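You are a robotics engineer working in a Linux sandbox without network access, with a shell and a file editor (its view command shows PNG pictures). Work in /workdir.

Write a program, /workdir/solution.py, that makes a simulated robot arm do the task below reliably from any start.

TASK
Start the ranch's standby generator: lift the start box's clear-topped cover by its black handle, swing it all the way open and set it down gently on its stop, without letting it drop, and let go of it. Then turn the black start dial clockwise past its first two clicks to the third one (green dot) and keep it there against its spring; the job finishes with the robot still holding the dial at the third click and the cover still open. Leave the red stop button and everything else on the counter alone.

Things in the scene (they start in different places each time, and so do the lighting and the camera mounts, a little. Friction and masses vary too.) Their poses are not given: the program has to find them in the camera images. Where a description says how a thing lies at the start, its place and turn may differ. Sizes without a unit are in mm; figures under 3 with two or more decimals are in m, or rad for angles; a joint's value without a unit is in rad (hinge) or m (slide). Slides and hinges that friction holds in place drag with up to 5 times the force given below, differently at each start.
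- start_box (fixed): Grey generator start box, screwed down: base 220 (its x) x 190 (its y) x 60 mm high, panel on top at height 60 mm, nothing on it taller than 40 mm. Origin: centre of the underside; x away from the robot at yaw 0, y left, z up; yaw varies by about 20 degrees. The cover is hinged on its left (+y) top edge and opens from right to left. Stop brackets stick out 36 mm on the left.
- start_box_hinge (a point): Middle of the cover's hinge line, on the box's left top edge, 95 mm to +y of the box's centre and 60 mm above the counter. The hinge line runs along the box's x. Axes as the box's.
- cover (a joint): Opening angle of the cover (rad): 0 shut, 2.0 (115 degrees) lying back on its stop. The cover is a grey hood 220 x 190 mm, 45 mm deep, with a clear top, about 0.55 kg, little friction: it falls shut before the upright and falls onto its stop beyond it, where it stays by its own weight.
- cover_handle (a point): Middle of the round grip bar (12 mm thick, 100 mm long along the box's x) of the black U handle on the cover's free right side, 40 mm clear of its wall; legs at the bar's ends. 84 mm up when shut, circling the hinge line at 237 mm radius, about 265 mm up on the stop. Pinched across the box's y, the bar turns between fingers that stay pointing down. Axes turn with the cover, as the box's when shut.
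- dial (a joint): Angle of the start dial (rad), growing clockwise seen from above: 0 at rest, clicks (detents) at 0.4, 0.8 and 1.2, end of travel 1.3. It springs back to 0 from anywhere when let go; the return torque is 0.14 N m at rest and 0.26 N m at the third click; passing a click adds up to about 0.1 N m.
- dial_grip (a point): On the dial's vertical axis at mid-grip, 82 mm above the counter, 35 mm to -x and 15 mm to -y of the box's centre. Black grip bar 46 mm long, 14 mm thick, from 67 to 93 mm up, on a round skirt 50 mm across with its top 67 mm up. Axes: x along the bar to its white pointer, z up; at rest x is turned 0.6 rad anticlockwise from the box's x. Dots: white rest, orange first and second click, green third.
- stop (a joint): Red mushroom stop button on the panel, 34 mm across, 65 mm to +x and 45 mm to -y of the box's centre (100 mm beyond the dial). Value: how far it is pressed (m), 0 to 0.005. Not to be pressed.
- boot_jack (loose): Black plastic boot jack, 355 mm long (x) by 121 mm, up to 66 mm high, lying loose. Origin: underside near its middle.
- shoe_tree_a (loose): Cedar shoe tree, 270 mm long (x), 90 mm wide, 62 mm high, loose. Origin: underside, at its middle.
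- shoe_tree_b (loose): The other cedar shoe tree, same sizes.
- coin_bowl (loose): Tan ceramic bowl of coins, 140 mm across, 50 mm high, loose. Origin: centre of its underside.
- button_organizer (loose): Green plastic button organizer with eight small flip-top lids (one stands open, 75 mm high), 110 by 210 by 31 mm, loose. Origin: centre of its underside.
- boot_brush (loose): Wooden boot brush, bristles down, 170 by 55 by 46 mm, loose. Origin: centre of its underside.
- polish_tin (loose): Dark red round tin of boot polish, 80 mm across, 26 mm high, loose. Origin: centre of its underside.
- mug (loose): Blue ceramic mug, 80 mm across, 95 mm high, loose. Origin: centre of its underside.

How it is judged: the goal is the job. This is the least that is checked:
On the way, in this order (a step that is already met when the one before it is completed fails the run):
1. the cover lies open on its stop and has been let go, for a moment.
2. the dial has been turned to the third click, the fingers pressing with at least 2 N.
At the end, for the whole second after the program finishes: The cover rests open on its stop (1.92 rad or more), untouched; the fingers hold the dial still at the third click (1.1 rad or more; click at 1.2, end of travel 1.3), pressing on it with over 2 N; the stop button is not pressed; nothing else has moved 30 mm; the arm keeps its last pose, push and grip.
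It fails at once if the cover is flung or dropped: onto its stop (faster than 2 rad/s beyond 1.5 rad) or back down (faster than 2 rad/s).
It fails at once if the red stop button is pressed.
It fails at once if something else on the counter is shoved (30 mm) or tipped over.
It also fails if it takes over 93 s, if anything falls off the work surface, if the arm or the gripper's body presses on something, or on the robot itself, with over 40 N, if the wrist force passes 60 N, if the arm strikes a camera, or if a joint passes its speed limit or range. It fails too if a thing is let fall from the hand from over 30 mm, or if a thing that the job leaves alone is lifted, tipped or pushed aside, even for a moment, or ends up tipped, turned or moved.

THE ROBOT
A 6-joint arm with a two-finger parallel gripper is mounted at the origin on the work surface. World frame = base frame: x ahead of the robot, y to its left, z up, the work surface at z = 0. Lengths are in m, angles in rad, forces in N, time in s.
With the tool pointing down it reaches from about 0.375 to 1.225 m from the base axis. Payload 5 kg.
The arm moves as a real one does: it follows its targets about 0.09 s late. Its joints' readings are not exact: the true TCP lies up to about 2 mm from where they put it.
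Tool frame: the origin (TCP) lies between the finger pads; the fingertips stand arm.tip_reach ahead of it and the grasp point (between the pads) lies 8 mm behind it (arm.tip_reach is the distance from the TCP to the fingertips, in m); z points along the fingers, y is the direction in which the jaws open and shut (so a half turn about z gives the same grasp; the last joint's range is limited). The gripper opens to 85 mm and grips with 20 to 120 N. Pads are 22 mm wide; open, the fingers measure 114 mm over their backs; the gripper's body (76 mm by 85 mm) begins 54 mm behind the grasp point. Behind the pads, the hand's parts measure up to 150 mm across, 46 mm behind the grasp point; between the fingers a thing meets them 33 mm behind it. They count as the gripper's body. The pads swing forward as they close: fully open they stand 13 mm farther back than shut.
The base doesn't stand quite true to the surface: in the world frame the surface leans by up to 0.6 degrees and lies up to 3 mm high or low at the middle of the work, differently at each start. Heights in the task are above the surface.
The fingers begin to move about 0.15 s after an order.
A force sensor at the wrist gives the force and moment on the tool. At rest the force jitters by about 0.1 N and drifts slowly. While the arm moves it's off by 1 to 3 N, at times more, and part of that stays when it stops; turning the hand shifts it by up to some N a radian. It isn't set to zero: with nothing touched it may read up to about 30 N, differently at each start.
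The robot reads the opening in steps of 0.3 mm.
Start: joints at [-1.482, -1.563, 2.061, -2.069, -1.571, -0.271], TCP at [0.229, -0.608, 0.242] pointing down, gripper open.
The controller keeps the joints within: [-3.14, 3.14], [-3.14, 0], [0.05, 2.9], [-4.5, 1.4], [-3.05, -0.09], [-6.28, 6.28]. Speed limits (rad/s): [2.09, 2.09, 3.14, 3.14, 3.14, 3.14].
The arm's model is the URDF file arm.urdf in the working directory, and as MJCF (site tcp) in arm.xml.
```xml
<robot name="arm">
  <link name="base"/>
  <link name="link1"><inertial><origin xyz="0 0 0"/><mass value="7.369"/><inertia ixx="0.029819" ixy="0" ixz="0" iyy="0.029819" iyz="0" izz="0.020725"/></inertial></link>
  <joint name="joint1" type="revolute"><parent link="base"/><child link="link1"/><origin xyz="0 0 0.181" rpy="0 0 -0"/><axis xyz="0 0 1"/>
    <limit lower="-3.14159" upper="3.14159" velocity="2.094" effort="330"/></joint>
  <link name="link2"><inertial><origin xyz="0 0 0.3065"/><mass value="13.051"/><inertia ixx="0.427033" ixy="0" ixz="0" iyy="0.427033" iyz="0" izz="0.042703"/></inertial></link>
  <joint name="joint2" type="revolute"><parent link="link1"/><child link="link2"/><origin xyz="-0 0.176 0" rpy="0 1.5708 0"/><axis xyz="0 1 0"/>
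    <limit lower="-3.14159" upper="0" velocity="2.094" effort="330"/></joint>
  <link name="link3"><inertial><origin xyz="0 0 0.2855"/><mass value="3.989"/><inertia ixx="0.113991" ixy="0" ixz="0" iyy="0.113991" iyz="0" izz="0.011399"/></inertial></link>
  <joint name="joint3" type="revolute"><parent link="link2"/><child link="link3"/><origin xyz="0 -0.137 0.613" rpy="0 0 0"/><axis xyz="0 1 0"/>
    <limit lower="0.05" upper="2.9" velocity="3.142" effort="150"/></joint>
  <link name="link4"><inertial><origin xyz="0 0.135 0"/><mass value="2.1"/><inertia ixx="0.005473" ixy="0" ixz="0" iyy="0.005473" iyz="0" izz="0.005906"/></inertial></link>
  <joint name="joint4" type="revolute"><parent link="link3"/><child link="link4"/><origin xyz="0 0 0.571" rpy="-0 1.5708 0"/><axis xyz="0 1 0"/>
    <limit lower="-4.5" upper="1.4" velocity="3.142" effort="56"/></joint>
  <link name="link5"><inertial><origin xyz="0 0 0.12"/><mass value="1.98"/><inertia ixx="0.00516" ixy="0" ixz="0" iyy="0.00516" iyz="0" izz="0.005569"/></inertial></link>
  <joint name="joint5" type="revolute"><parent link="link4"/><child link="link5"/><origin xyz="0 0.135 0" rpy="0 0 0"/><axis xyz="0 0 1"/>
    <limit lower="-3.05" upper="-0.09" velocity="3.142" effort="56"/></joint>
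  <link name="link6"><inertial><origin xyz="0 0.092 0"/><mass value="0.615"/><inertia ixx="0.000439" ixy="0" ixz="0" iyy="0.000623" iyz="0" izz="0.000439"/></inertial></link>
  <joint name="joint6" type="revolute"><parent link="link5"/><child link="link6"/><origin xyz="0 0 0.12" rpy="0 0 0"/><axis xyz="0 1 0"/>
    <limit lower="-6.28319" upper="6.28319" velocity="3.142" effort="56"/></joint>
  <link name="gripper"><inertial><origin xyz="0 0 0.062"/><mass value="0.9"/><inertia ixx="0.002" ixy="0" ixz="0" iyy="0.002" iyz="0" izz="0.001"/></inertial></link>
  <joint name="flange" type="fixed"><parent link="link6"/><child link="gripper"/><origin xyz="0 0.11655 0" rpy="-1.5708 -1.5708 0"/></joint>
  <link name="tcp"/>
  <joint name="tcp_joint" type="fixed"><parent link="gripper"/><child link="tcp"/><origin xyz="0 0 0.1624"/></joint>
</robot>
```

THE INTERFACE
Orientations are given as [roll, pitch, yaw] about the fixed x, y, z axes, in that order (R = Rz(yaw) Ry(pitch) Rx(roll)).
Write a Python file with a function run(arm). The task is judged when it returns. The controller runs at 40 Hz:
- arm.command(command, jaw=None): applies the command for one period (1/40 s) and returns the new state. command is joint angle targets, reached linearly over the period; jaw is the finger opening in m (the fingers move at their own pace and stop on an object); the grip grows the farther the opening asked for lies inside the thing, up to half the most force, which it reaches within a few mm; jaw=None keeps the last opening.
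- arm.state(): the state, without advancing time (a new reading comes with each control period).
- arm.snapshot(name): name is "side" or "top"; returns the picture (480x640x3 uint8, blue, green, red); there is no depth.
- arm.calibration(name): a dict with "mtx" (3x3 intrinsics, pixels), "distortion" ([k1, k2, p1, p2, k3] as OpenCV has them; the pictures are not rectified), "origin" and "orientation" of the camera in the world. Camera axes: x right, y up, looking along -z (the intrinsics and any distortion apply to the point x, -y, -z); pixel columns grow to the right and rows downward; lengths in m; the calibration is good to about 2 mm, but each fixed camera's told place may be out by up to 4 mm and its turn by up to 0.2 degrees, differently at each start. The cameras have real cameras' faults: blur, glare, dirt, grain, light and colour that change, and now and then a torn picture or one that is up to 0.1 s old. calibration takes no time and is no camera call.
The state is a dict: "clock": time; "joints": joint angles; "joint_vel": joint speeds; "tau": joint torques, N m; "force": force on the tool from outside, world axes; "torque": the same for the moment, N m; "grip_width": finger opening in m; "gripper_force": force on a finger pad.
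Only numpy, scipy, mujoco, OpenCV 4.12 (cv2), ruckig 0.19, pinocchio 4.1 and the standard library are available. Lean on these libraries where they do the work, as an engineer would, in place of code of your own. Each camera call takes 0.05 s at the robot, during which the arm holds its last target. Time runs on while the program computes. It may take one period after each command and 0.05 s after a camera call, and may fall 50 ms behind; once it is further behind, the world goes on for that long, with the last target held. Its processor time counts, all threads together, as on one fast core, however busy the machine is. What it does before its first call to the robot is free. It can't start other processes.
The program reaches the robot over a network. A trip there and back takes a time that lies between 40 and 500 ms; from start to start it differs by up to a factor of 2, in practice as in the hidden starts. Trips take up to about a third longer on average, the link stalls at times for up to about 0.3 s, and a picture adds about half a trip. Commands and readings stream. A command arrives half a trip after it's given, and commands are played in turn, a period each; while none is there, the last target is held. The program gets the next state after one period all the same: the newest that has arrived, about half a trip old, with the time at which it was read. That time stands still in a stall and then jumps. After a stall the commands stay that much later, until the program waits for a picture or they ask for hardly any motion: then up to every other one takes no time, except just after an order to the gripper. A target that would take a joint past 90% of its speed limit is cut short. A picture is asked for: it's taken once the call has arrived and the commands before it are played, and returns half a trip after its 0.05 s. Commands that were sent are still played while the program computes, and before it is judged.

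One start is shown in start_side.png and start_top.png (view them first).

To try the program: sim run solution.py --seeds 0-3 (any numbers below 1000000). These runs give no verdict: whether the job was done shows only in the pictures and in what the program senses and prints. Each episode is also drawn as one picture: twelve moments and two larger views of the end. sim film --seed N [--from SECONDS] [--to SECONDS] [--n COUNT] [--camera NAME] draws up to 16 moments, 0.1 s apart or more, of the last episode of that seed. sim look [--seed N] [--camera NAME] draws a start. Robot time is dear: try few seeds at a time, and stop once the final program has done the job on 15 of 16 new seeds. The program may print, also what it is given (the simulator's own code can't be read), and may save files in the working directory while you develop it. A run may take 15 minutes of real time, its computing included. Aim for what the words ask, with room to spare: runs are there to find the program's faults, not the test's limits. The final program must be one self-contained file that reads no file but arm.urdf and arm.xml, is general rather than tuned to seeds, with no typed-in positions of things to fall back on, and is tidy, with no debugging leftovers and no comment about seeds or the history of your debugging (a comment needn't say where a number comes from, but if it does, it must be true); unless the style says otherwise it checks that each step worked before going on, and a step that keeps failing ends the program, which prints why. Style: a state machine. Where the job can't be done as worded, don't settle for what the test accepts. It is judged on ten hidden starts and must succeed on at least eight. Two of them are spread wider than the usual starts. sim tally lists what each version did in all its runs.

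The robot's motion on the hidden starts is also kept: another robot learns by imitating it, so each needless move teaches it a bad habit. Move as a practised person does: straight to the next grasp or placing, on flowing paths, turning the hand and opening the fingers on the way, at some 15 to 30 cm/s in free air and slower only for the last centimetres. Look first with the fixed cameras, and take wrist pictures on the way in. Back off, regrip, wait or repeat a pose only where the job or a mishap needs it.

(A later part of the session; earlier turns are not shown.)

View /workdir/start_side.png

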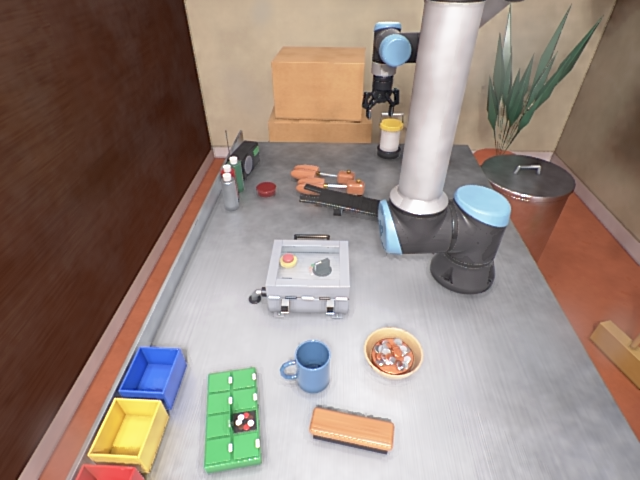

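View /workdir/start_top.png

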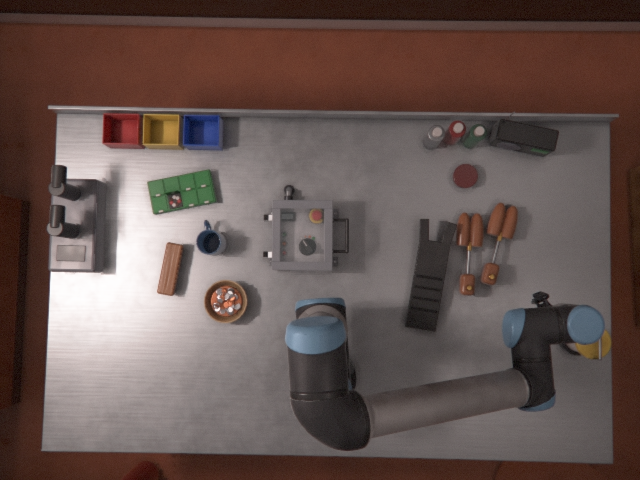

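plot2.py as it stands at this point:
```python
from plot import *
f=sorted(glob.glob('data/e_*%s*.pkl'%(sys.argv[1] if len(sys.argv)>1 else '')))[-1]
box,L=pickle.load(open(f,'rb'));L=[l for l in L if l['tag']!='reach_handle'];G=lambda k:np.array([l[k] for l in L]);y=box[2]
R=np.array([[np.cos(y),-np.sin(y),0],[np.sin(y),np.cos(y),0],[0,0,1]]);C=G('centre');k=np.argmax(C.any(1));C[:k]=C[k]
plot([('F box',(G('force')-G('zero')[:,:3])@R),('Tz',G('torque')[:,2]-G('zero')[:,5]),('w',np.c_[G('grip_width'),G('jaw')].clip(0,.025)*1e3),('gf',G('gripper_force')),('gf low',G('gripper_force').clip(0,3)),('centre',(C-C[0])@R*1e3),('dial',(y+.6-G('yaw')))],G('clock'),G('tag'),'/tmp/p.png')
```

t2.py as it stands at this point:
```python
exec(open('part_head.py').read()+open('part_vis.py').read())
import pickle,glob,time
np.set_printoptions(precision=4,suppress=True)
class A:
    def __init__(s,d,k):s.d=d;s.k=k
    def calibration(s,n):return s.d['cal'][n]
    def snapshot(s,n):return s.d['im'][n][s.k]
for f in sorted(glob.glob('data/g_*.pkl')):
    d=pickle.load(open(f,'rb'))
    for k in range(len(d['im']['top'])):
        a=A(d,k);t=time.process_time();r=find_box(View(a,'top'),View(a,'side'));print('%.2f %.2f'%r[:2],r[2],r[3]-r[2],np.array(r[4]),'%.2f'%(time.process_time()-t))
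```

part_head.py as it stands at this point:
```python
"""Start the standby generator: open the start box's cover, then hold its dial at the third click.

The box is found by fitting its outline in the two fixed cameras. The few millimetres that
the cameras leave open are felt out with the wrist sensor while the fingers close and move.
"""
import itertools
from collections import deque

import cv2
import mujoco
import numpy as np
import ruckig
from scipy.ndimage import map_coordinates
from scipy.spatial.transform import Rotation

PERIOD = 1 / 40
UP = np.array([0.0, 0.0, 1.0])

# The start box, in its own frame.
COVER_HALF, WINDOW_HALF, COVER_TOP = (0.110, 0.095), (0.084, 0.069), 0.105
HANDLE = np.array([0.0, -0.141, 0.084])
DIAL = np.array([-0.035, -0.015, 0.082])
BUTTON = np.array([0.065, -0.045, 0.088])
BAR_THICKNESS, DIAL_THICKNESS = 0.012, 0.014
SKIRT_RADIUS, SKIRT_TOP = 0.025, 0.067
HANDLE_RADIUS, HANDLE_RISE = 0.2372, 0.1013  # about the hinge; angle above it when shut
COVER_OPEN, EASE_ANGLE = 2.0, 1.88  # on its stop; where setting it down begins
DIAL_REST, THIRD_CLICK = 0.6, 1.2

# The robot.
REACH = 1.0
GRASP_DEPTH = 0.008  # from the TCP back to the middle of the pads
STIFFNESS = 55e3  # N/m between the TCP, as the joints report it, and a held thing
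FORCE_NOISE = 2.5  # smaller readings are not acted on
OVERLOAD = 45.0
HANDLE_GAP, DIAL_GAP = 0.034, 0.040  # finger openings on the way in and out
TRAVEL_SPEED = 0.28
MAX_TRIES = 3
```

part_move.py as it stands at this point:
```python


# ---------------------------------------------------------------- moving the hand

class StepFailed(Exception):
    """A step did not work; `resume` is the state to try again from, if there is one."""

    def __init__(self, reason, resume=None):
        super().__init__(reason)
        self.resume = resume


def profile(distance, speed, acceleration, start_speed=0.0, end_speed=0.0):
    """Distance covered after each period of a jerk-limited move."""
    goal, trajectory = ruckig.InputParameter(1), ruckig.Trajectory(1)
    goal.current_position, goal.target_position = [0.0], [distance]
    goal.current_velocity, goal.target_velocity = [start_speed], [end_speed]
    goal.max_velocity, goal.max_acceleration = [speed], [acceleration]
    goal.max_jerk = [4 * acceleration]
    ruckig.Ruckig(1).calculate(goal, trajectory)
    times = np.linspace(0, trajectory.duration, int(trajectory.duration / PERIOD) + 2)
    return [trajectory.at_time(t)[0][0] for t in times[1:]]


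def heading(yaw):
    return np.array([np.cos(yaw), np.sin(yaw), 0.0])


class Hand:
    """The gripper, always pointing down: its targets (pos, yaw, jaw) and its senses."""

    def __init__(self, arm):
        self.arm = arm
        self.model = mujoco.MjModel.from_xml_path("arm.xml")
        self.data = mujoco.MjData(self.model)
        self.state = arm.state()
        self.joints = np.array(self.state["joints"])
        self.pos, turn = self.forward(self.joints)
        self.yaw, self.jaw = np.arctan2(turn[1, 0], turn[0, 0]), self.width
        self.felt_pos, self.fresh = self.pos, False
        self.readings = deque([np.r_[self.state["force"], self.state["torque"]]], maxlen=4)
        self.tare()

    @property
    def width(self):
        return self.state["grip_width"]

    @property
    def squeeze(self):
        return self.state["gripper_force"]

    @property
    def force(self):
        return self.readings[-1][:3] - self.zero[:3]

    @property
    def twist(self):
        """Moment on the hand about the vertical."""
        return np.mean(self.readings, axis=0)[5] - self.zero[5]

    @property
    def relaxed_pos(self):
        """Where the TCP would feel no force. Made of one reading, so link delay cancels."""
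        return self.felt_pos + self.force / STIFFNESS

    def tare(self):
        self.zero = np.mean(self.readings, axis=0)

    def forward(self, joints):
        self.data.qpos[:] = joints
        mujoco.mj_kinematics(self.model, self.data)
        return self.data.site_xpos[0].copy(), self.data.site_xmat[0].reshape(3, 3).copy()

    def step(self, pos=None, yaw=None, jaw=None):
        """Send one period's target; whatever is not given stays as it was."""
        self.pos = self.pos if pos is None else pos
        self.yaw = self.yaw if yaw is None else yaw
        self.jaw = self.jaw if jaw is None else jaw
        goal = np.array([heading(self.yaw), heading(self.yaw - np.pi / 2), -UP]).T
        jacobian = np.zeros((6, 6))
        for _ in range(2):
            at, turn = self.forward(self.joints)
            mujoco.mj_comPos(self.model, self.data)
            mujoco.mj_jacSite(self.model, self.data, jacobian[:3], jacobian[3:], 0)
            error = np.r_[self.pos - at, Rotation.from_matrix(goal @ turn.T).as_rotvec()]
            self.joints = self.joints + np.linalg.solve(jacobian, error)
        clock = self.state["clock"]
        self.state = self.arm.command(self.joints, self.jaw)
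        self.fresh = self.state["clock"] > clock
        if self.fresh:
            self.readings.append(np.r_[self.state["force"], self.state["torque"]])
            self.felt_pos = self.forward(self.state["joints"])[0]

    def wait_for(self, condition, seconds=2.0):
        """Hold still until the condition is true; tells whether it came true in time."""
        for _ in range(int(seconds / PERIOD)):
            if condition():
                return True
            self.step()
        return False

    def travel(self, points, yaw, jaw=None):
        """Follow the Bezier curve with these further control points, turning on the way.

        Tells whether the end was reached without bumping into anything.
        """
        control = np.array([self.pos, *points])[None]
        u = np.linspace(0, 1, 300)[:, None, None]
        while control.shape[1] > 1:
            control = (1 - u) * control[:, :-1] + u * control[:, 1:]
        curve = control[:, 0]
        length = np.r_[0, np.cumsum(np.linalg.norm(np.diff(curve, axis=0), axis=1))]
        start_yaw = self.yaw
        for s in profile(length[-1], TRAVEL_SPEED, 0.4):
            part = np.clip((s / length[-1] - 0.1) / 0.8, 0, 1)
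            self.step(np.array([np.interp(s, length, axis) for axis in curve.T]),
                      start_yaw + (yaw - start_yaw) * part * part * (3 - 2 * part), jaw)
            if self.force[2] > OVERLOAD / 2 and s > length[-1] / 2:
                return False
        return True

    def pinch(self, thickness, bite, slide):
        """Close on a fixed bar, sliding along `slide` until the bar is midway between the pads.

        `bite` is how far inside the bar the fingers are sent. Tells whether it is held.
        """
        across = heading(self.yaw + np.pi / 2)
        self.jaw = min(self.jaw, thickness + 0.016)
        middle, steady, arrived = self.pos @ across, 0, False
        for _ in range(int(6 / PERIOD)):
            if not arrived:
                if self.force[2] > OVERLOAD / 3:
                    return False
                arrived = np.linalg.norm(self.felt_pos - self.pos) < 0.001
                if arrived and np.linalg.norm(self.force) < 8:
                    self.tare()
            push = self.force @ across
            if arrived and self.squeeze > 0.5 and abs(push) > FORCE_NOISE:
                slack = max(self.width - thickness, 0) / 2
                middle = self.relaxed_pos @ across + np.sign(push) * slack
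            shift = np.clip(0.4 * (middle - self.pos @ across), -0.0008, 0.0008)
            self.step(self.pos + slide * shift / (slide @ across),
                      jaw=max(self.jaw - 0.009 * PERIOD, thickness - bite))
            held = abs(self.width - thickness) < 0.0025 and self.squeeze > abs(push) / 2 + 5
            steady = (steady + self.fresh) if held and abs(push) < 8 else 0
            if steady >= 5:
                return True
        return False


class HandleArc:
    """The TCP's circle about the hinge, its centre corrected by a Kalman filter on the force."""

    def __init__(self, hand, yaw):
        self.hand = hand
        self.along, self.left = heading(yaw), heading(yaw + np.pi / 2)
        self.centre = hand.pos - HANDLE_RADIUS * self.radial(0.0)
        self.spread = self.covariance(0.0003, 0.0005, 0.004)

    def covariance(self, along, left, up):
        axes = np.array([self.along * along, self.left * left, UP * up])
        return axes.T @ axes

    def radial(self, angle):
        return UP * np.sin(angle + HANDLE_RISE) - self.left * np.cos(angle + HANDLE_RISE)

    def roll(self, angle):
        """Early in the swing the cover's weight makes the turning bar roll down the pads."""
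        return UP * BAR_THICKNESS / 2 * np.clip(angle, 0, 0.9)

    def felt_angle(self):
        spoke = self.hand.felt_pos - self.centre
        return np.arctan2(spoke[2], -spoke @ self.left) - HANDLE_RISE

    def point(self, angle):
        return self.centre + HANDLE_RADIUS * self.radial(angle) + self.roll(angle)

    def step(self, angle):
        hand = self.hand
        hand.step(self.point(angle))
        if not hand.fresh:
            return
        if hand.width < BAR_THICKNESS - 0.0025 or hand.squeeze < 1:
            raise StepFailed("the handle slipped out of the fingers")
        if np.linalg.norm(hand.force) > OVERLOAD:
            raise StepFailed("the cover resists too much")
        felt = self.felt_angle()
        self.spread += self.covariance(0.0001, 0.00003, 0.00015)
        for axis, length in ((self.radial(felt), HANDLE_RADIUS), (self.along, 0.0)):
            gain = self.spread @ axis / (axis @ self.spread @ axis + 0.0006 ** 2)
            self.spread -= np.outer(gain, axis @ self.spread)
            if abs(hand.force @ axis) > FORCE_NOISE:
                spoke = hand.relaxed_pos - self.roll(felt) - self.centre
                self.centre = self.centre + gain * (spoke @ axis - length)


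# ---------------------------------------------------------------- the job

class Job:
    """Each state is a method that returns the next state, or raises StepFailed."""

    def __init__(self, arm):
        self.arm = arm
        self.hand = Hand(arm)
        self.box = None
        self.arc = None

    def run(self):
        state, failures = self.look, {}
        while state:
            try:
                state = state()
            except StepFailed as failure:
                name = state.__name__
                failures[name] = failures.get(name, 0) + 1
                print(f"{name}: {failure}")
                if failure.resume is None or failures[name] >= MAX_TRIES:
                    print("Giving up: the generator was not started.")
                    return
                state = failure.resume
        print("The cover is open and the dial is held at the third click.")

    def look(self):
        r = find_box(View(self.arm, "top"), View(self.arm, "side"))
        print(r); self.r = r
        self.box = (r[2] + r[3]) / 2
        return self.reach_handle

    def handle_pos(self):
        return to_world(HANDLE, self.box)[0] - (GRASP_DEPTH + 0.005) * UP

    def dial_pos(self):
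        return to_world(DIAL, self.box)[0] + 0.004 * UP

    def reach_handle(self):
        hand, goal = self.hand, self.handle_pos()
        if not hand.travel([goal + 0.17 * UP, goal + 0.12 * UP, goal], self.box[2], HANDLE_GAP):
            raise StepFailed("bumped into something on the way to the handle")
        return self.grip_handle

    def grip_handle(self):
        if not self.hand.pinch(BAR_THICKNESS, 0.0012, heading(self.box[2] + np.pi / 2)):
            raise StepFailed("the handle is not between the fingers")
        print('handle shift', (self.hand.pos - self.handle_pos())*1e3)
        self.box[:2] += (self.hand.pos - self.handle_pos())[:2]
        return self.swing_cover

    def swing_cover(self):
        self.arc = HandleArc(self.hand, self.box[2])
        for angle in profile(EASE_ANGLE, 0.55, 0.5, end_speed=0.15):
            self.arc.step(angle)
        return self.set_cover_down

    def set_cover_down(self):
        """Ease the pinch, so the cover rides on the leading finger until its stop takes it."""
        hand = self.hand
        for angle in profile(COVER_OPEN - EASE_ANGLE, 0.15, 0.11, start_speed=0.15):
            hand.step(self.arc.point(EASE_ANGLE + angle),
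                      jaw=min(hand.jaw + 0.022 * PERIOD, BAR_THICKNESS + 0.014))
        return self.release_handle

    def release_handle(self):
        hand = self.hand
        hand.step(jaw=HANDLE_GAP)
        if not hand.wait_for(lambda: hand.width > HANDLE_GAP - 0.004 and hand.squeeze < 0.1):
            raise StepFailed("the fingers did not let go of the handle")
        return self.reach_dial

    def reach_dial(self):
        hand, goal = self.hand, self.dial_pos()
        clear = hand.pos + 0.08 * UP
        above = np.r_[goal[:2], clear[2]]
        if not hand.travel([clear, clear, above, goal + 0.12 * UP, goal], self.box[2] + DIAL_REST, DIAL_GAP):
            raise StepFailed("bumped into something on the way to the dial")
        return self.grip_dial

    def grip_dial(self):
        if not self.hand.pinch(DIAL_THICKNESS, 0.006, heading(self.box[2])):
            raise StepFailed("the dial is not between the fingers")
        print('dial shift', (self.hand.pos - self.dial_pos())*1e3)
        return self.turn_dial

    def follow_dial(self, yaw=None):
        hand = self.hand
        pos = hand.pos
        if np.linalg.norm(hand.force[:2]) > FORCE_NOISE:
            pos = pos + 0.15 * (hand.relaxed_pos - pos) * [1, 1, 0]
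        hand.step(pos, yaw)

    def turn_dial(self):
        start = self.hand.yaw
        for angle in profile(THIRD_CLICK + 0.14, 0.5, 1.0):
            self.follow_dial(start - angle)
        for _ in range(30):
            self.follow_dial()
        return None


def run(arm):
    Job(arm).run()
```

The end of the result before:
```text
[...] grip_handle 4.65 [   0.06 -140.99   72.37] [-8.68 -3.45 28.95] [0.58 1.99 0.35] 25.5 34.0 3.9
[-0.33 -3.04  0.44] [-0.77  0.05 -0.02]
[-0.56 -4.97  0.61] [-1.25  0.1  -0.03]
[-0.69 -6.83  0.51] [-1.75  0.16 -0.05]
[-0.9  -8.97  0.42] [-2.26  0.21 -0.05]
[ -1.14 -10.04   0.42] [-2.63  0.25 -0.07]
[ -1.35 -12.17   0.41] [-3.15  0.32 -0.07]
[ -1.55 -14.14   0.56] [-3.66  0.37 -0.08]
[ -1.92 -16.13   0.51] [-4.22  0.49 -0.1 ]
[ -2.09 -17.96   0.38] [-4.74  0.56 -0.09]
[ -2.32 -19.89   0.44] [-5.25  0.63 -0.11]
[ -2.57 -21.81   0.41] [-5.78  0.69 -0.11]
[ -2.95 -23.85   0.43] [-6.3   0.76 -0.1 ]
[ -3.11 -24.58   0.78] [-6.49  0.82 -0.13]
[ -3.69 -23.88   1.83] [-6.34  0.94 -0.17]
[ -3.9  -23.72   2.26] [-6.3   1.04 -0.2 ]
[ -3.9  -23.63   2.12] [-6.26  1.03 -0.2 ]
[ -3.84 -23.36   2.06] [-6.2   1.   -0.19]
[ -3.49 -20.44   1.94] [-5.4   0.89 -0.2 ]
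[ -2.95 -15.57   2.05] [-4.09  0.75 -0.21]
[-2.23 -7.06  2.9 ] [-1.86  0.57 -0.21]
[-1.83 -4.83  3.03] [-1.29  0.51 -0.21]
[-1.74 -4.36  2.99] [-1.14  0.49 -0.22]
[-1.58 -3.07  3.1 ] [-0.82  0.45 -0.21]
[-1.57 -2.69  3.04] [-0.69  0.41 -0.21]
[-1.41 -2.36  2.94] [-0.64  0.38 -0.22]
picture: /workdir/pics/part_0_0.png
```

```bash
cd /workdir; python3 -c "
import pickle,glob,numpy as np
np.set_printoptions(precision=2,suppress=True,linewidth=200)
for k in(-2,-3):
  box,L=pickle.load(open(sorted(glob.glob('data/e_*.pkl'))[k],'rb'));y=box[2] if k==-2 else box[2][2]
  R=np.array([[np.cos(y),-np.sin(y),0],[np.sin(y),np.cos(y),0],[0,0,1]]);b=L[[l['tag'] for l in L].index('grip_handle' if k==-2 else 'close')+15]
  for l in L[::3]:
    F=(l['force']-b['force'])@R;T=(l['torque']-b['torque'])@R
    if abs(F[1])>9:print(l['tag'],(l['p']-b['p'])@R*1e3,F,T,'L %.1f'%(1e3*T[0]/F[1]))
  print()
"
```

View /workdir/pics/part_0_0.png

```text
grip_handle [ 0.03 -0.3   0.03] [-1.08 -9.88  0.29] [-2.63  0.26 -0.08] L 266.5
grip_handle [ 0.06 -0.62  0.06] [ -1.85 -15.97   0.38] [-4.22  0.5  -0.11] L 264.1
grip_handle [ 0.06 -0.89  0.07] [ -2.51 -21.66   0.28] [-5.78  0.7  -0.12] L 266.9
grip_handle [ 0.08 -1.07  0.09] [ -3.63 -23.72   1.7 ] [-6.34  0.95 -0.18] L 267.4
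grip_handle [ 0.09 -1.12  0.09] [ -3.77 -23.2    1.93] [-6.2   1.01 -0.2 ] L 267.2
swing_cover [  0.57  85.24 165.75] [-1.9  -9.85  4.56] [-2.71  0.47 -0.2 ] L 275.0
swing_cover [  0.67  95.44 173.8 ] [ -7.04 -11.49  12.29] [-3.32  1.59 -0.23] L 289.0
swing_cover [  0.72 100.71 177.62] [ -8.15 -12.81  14.6 ] [-3.77  2.16 -0.24] L 294.3
swing_cover [  0.81 111.61 184.82] [ -9.61 -14.07  17.15] [-4.15  2.64 -0.25] L 295.0
swing_cover [  0.86 118.22 188.7 ] [ -7.2  -13.04  16.93] [-3.76  2.31 -0.24] L 288.0
release_handle [  1.33 353.11 188.59] [ -3.76 -10.97  10.23] [-3.28  1.03 -0.21] L 298.8
release_handle [  1.37 353.25 188.55] [ -7.47 -18.62  16.29] [-5.34  2.02 -0.23] L 286.8
release_handle [  1.41 353.4  188.49] [-11.28 -27.44  23.43] [-7.74  3.05 -0.24] L 282.2
release_handle [  1.44 353.55 188.43] [-14.85 -35.48  29.88] [-9.95  4.04 -0.26] L 280.4

close [ 0.05 -0.5   0.06] [ -1.87 -17.1    0.48] [-4.55  0.52 -0.09] L 265.9
close [ 0.09 -1.06  0.1 ] [ -3.53 -25.84   0.86] [-6.97  0.96 -0.15] L 269.7
close [ 0.1  -1.16  0.13] [ -6.33 -24.33   5.47] [-6.6   1.74 -0.26] L 271.1
close [ 0.11 -1.16  0.16] [ -6.13 -24.23   5.43] [-6.57  1.67 -0.27] L 271.1
close [ 0.1  -1.16  0.16] [ -6.1  -24.22   5.32] [-6.54  1.64 -0.27] L 270.1
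close [ 0.11 -1.21  0.17] [ -5.94 -23.54   5.17] [-6.39  1.61 -0.27] L 271.6
close [ 0.12 -1.27  0.16] [ -5.68 -22.29   5.13] [-6.1   1.53 -0.28] L 273.5
close [ 0.11 -1.3   0.16] [ -5.43 -19.99   5.29] [-5.43  1.48 -0.27] L 271.5
close [ 0.11 -1.35  0.15] [ -5.15 -17.05   5.43] [-4.65  1.4  -0.28] L 272.4
close [ 0.11 -1.4   0.16] [ -4.86 -14.36   5.6 ] [-3.93  1.33 -0.29] L 273.9
close [ 0.1  -1.44  0.15] [ -4.56 -12.02   5.78] [-3.3   1.26 -0.29] L 274.7
wiggle [ 0.1  -1.46  0.15] [ -4.44 -10.58   5.78] [-2.95  1.22 -0.29] L 278.8
wiggle [ 0.09 -1.4   0.15] [ -4.46 -10.29   5.97] [-2.79  1.21 -0.29] L 271.1
wiggle [ 0.1  -1.33  0.15] [ -4.95 -14.55   5.65] [-3.96  1.33 -0.29] L 272.0
wiggle [ 0.1  -1.27  0.16] [ -5.19 -17.77   5.41] [-4.82  1.43 -0.28] L 271.5
wiggle [ 0.1  -1.21  0.16] [ -5.64 -21.83   5.2 ] [-5.88  1.55 -0.28] L 269.2
wiggle [ 0.1  -1.18  0.16] [ -5.81 -22.9    5.27] [-6.18  1.6  -0.28] L 270.0
wiggle [ 0.1  -1.19  0.16] [ -5.9  -22.62   5.37] [-6.11  1.62 -0.28] L 270.3
wiggle [ 0.11 -1.24  0.16] [ -5.77 -21.97   5.31] [-5.94  1.58 -0.28] L 270.3
wiggle [ 0.11 -1.31  0.16] [ -5.3  -19.63   5.37] [-5.29  1.47 -0.28] L 269.5
wiggle [ 0.11 -1.36  0.16] [ -5.14 -16.36   5.72] [-4.42  1.4  -0.28] L 270.3
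wiggle [ 0.11 -1.42  0.16] [ -4.94 -13.51   5.85] [-3.63  1.33 -0.28] L 269.1
wiggle [ 0.09 -1.83  0.13] [-2.36 10.95  7.31] [ 2.93  0.66 -0.3 ] L 267.2
wiggle [ 0.08 -1.94  0.12] [-1.55 17.6   7.68] [ 4.72  0.47 -0.31] L 268.3
wiggle [ 0.07 -1.99  0.11] [-1.15 20.51  7.89] [ 5.49  0.38 -0.31] L 267.5
wiggle [ 0.07 -2.03  0.11] [-1.02 22.68  7.76] [ 6.11  0.31 -0.31] L 269.6
wiggle [ 0.08 -2.03  0.12] [-0.94 22.77  7.78] [ 6.11  0.28 -0.31] L 268.4
wiggle [ 0.06 -1.96  0.12] [-1.07 21.64  7.76] [ 5.86  0.32 -0.31] L 270.6
wiggle [ 0.06 -1.92  0.11] [-1.23 20.62  7.83] [ 5.58  0.38 -0.31] L 270.4
wiggle [ 0.06 -1.84  0.12] [-1.81 16.15  7.33] [ 4.36  0.51 -0.3 ] L 269.8
wiggle [ 0.07 -1.79  0.12] [-2.09 12.4   7.38] [ 3.37  0.59 -0.3 ] L 271.8
swing [ 0.15  8.22 48.92] [ 1.93 -9.47 -3.13] [-3.34 -0.63 -0.25] L 352.3
swing [ 0.18  9.74 53.66] [  0.83 -11.15  -3.63] [-3.69 -0.53 -0.26] L 330.8
swing [ 0.22 12.5  61.51] [  0.13 -12.19  -1.04] [-4.18 -0.28 -0.25] L 342.9
swing [ 0.25 15.42 69.02] [ -0.45 -15.02   0.22] [-4.92  0.01 -0.26] L 327.2
swing [ 0.28 17.72 74.44] [ -2.16 -16.7    1.87] [-5.25  0.33 -0.26] L 314.5
swing [ 0.33 21.5  82.7 ] [ -2.06 -20.21   3.46] [-6.    0.5  -0.27] L 296.9
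swing [ 0.37 24.3  88.33] [ -4.08 -22.04   5.06] [-6.52  0.83 -0.27] L 296.0
swing [ 0.44 29.28 97.56] [ -5.79 -24.61   7.75] [-7.28  1.41 -0.28] L 295.9
swing [  0.5   33.84 105.28] [ -6.95 -27.9   11.28] [-7.98  1.88 -0.3 ] L 285.8
swing [  0.56  38.28 112.23] [ -7.94 -29.71  13.38] [-8.53  2.31 -0.31] L 287.0
swing [  0.61  42.45 118.32] [ -9.87 -30.44  15.81] [-8.99  2.8  -0.33] L 295.4
swing [  0.69  48.23 126.17] [-11.98 -32.84  18.59] [-9.49  3.41 -0.34] L 289.1
swing [  0.78  55.93 135.7 ] [-15.71 -34.27  22.56] [-10.08   4.17  -0.37] L 294.2
swing [  0.86  63.53 144.24] [-17.47 -36.44  27.29] [-10.51   4.91  -0.39] L 288.5
swing [  0.93  70.03 150.94] [-19.88 -36.1   31.95] [-10.67   5.47  -0.41] L 295.6
```

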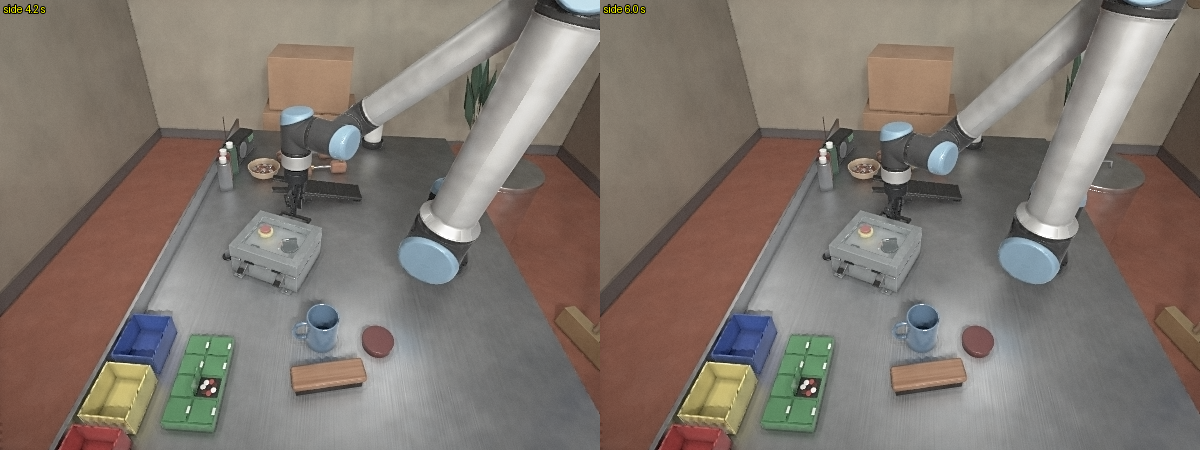

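```bash
cd /workdir; cat > ed.py <<'E'
class Ed:
    def __init__(s,f):s.f=f;s.s=open(f).read()
    def rep(s,a,b):
        assert s.s.count(a)==1,a
        s.s=s.s.replace(a,b)
    def between(s,a,b,new):
        i=s.s.index(a);j=s.s.index(b,i);s.s=s.s[:i]+new+s.s[j:]
    def save(s):open(s.f,'w').write(s.s)
E
python3 - <<'E'
from ed import Ed
e=Ed('part_head.py')
e.rep("GRASP_DEPTH = 0.008  # from the TCP back to the middle of the pads","PINCH_DEPTH = 0.012  # the hand is steered by its pinch point, this far behind the TCP")
e.rep("between the TCP, as","between the hand, as")
e.rep("0.034, 0.040  # finger openings on the way in and out\n","0.034, 0.040  # finger openings on the way in and out\nHANDLE_LEAN = 0.25  # keeps the finger links clear of the shut cover's edge\n")
e.save()
e=Ed('part_move.py')
e.between("def heading","class Hand:",'''def heading(yaw):
    return np.array([np.cos(yaw), np.sin(yaw), 0.0])


def hand_axes(yaw, lean):
    """Unit vectors along a pinched bar, across the jaws, and from the fingertips backwards."""
    left = heading(yaw + np.pi / 2)
    c, s = np.cos(lean), np.sin(lean)
    return np.array([heading(yaw), c * left + s * UP, c * UP - s * left])


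''')
e.rep("The gripper, always pointing down: its targets (pos, yaw, jaw)","The gripper: its targets (pos, yaw, lean, jaw)")
e.rep('''        self.data = mujoco.MjData''','''        self.model.site_pos[0, 2] -= PINCH_DEPTH
        self.data = mujoco.MjData''')
e.rep("self.yaw, self.jaw = np.arctan2(turn[1, 0], turn[0, 0]), self.width","self.yaw, self.lean, self.jaw = np.arctan2(turn[1, 0], turn[0, 0]), 0.0, self.width")
e.rep("Where the TCP would","Where the hand would")
e.rep("yaw=None, jaw=None):\n        \"\"\"Send","yaw=None, lean=None, jaw=None):\n        \"\"\"Send")
e.rep("        self.jaw = self.jaw if","        self.lean = self.lean if lean is None else lean\n        self.jaw = self.jaw if")
e.rep("np.array([heading(self.yaw), heading(self.yaw - np.pi / 2), -UP]).T","hand_axes(self.yaw, self.lean).T * [1, -1, -1]")
e.rep("def travel(self, points, yaw, jaw=None)","def travel(self, points, yaw, lean, jaw)")
e.rep("start_yaw = self.yaw\n","start = np.array([self.yaw, self.lean])\n")
e.rep("start_yaw + (yaw - start_yaw) * part * part * (3 - 2 * part), jaw)","*(start + ([yaw, lean] - start) * part * part * (3 - 2 * part)), jaw)")
e.rep("across = heading(self.yaw + np.pi / 2)","across = hand_axes(self.yaw, self.lean)[1]")
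e.between("class HandleArc","        if not hand.fresh",'''class HandleArc:
    """The hand's circle about the hinge, its centre corrected by a Kalman filter on the force."""

    def __init__(self, hand):
        self.hand = hand
        self.along, self.left, _ = hand_axes(hand.yaw, 0.0)
        self.centre = hand.pos - HANDLE_RADIUS * self.radial(0.0)
        self.spread = self.covariance(0.0003, 0.0005, 0.004)

    def covariance(self, along, across, back):
        axes = hand_axes(self.hand.yaw, self.hand.lean).T * [along, across, back]
        return axes @ axes.T

    def radial(self, angle):
        return UP * np.sin(angle + HANDLE_RISE) - self.left * np.cos(angle + HANDLE_RISE)

    def lean(self, angle):
        return HANDLE_LEAN * (1 - angle / COVER_OPEN)

    def roll(self, angle):
        """Early in the swing the cover's weight makes the turning bar roll down the pads."""
        back = hand_axes(self.hand.yaw, self.lean(angle))[2]
        return back * BAR_THICKNESS / 2 * np.clip(0.9 * angle, 0, 0.7)

    def felt_angle(self):
        spoke = self.hand.felt_pos - self.centre
        return np.arctan2(spoke[2], -spoke @ self.left) - HANDLE_RISE

    def move(self, angle, jaw=None):
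        pos = self.centre + HANDLE_RADIUS * self.radial(angle) + self.roll(angle)
        self.hand.step(pos, lean=self.lean(angle), jaw=jaw)

    def step(self, angle):
        hand = self.hand
        self.move(angle)
''')
e.rep(" - (GRASP_DEPTH + 0.005) * UP","")
e.rep("+ 0.004 * UP","+ (PINCH_DEPTH + 0.004) * UP")
e.rep("        if not hand.travel([goal + 0.17 * UP, goal + 0.12 * UP, goal], self.box[2], HANDLE_GAP):","""        back = hand_axes(self.box[2], HANDLE_LEAN)[2]
        if not hand.travel([goal + 0.17 * back, goal + 0.12 * back, goal], self.box[2], HANDLE_LEAN, HANDLE_GAP):""")
e.rep("HandleArc(self.hand, self.box[2])","HandleArc(self.hand)")
e.rep("hand.step(self.arc.point(EASE_ANGLE + angle),","self.arc.move(EASE_ANGLE + angle,")
e.rep("DIAL_REST, DIAL_GAP","DIAL_REST, 0.0, DIAL_GAP")
e.save()
E
cat part_head.py part_vis.py part_move.py dev_tail.py > dev.py; sim run dev.py --seeds 0; python3 plot2.py
```

View /tmp/p.png

```text
seed 0: ran (24.52 s, 0.05 s of it while the program computed)
  peaks (forces smoothed over 0.04 s; joint_speed as a share of its limit): {'wrist_N': 25.76, 'joint_speed': 0.36}
  printed:
    (np.float32(0.4549423), np.float32(0.48565522), array([ 0.52033548,  0.07733076, -0.33303611]), array([ 0.51643431,  0.07733076, -0.33809936]), [np.float32(0.45), np.float32(0.3), np.float32(0.28)])
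    handle shift [-2.54027577e-01 -7.28378242e-01  3.19189120e-13]
    dial shift [ 6.02592900e-01 -2.10158960e-01  5.55111512e-14]
    The cover is open and the dial is held at the third click.
    log 1799217406910773
seed 0 drawn, picture: /workdir/pics/film_10_0.png
1 run
```

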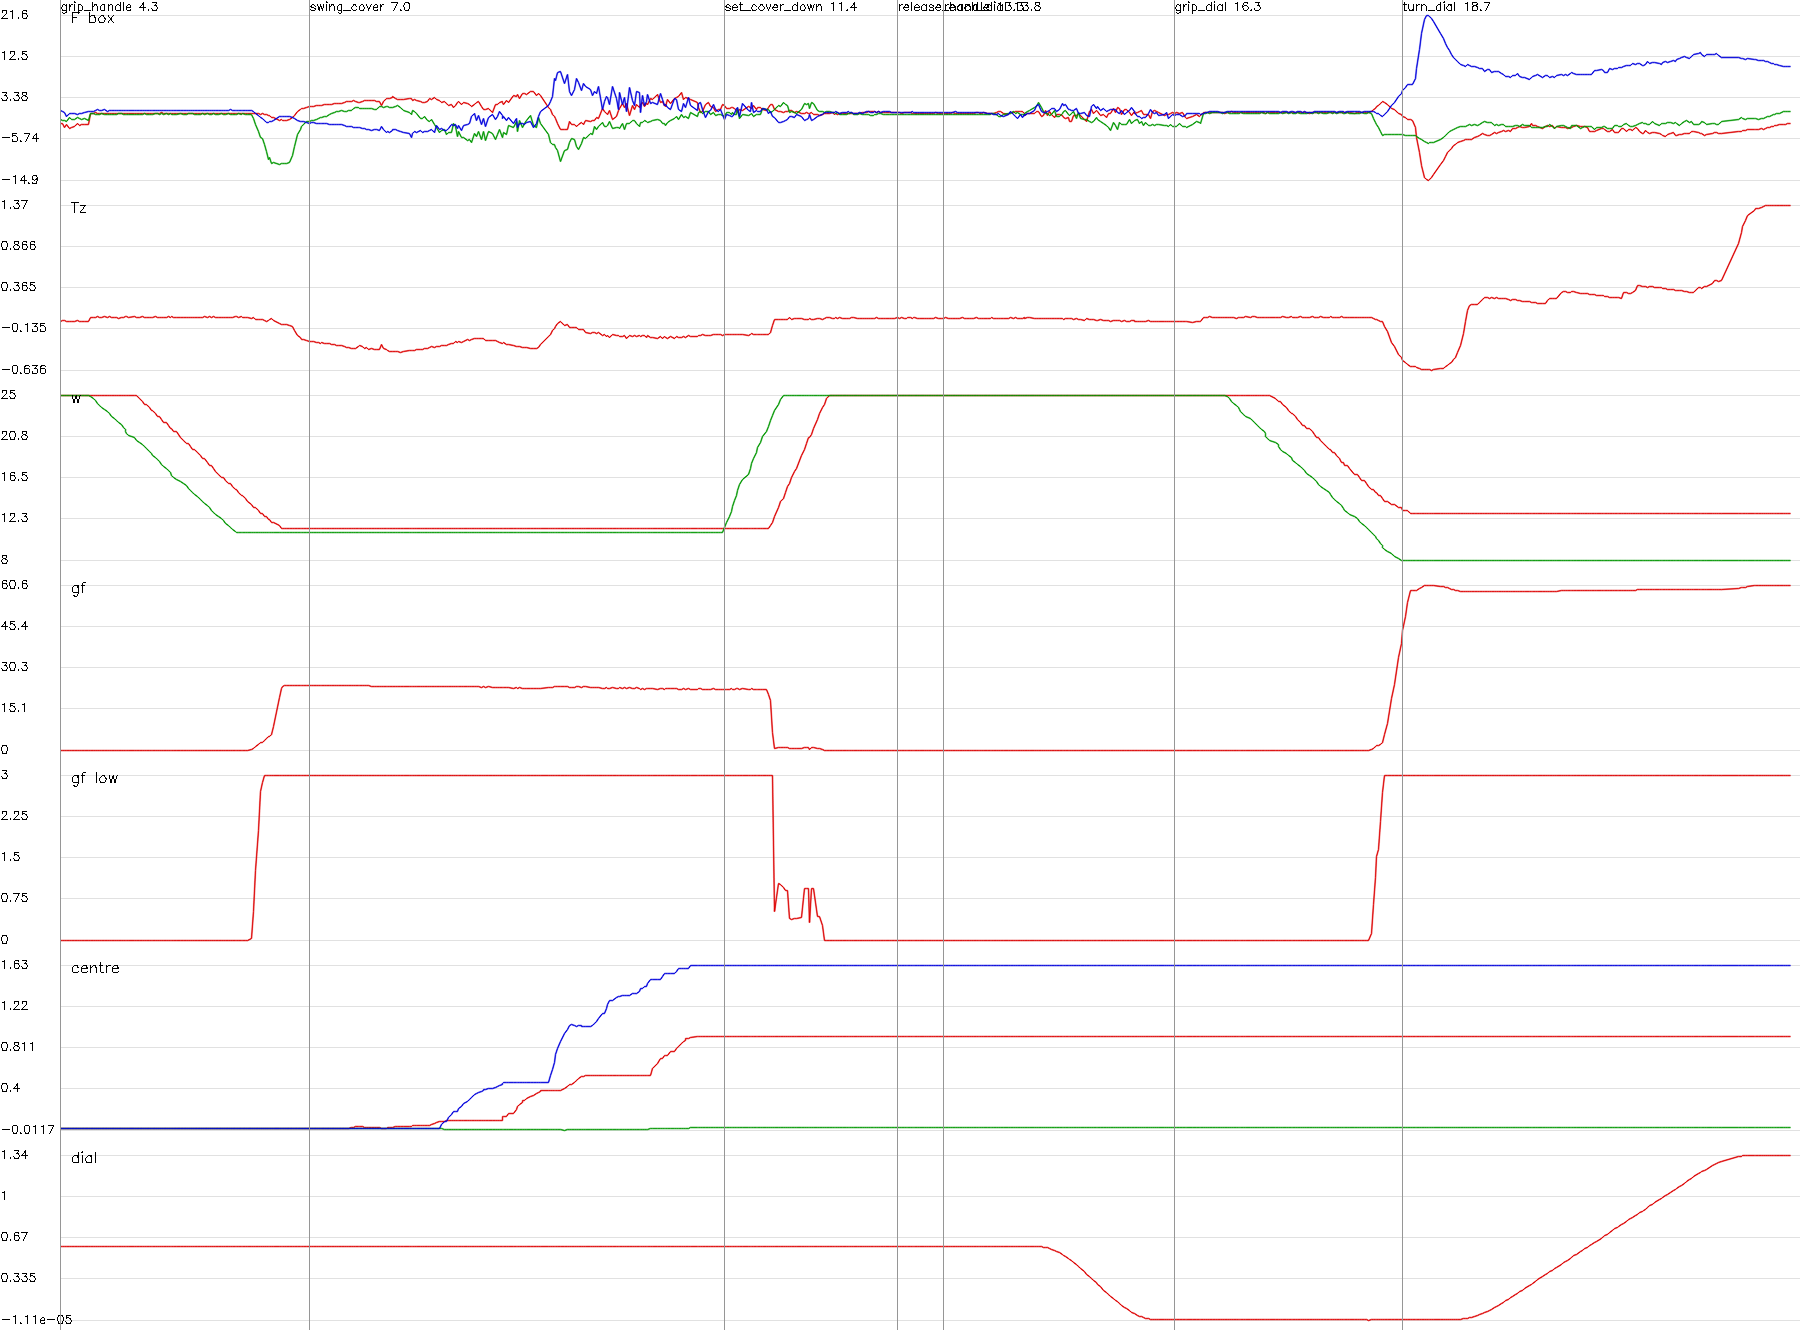

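```bash
cd /workdir; python3 -c "
import pickle,glob,numpy as np
box,L=pickle.load(open(sorted(glob.glob('data/e_*.pkl'))[-1],'rb'));y=box[2]
print(' | '.join('%.3f %.2f'%(y+.6-l['yaw'],l['torque'][2]-l['zero'][5]) for l in L if l['tag']=='turn_dial'))
"
```

View /workdir/pics/film_10_0.png

```text
0.000 -0.52 | 0.000 -0.55 | 0.000 -0.57 | 0.000 -0.59 | 0.000 -0.59 | 0.000 -0.60 | 0.000 -0.60 | 0.000 -0.62 | 0.000 -0.63 | 0.000 -0.64 | 0.000 -0.64 | 0.000 -0.63 | 0.000 -0.63 | 0.000 -0.63 | 0.000 -0.64 | 0.000 -0.63 | 0.000 -0.62 | 0.000 -0.61 | 0.001 -0.60 | 0.001 -0.58 | 0.001 -0.56 | 0.002 -0.54 | 0.002 -0.51 | 0.003 -0.49 | 0.004 -0.42 | 0.006 -0.34 | 0.009 -0.20 | 0.012 -0.04 | 0.015 0.08 | 0.019 0.15 | 0.023 0.15 | 0.030 0.16 | 0.036 0.16 | 0.043 0.18 | 0.053 0.22 | 0.061 0.24 | 0.069 0.24 | 0.079 0.24 | 0.088 0.24 | 0.099 0.23 | 0.109 0.24 | 0.121 0.23 | 0.132 0.23 | 0.144 0.23 | 0.156 0.23 | 0.168 0.22 | 0.180 0.21 | 0.193 0.22 | 0.205 0.21 | 0.217 0.21 | 0.230 0.20 | 0.230 0.20 | 0.242 0.20 | 0.255 0.20 | 0.279 0.19 | 0.292 0.19 | 0.300 0.19 | 0.300 0.19 | 0.312 0.18 | 0.325 0.17 | 0.354 0.17 | 0.366 0.17 | 0.379 0.21 | 0.391 0.23 | 0.404 0.23 | 0.404 0.23 | 0.416 0.23 | 0.428 0.23 | 0.453 0.30 | 0.466 0.32 | 0.474 0.31 | 0.486 0.30 | 0.499 0.31 | 0.507 0.31 | 0.520 0.31 | 0.532 0.31 | 0.553 0.29 | 0.565 0.30 | 0.578 0.29 | 0.578 0.29 | 0.590 0.29 | 0.602 0.28 | 0.615 0.28 | 0.627 0.28 | 0.640 0.27 | 0.665 0.27 | 0.677 0.27 | 0.685 0.26 | 0.698 0.26 | 0.710 0.25 | 0.727 0.25 | 0.739 0.25 | 0.752 0.24 | 0.760 0.24 | 0.772 0.23 | 0.785 0.30 | 0.801 0.30 | 0.814 0.30 | 0.822 0.30 | 0.834 0.30 | 0.847 0.33 | 0.859 0.39 | 0.872 0.39 | 0.884 0.38 | 0.892 0.38 | 0.901 0.38 | 0.913 0.37 | 0.926 0.37 | 0.938 0.37 | 0.950 0.37 | 0.975 0.36 | 0.988 0.36 | 0.996 0.35 | 1.008 0.35 | 1.021 0.34 | 1.037 0.34 | 1.050 0.34 | 1.062 0.33 | 1.071 0.33 | 1.083 0.33 | 1.095 0.32 | 1.112 0.32 | 1.124 0.31 | 1.137 0.30 | 1.137 0.30 | 1.149 0.30 | 1.162 0.30 | 1.186 0.36 | 1.198 0.37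 | 1.202 0.36 | 1.202 0.36 | 1.214 0.37 | 1.225 0.38 | 1.253 0.42 | 1.263 0.45 | 1.269 0.45 | 1.278 0.44 | 1.286 0.45 | 1.286 0.45 | 1.286 0.45 | 1.286 0.45 | 1.286 0.45 | 1.286 0.45 | 1.286 0.45 | 1.286 0.45 | 1.328 0.90 | 1.331 1.03 | 1.331 1.03 | 1.332 1.10 | 1.334 1.18 | 1.336 1.24 | 1.338 1.30 | 1.338 1.32 | 1.338 1.32 | 1.338 1.34 | 1.339 1.34 | 1.339 1.36 | 1.339 1.36 | 1.339 1.36 | 1.339 1.36 | 1.339 1.36 | 1.339 1.36 | 1.339 1.36 | 1.339 1.37 | 1.339 1.37 | 1.339 1.36 | 1.339 1.36 | 1.339 1.37
```

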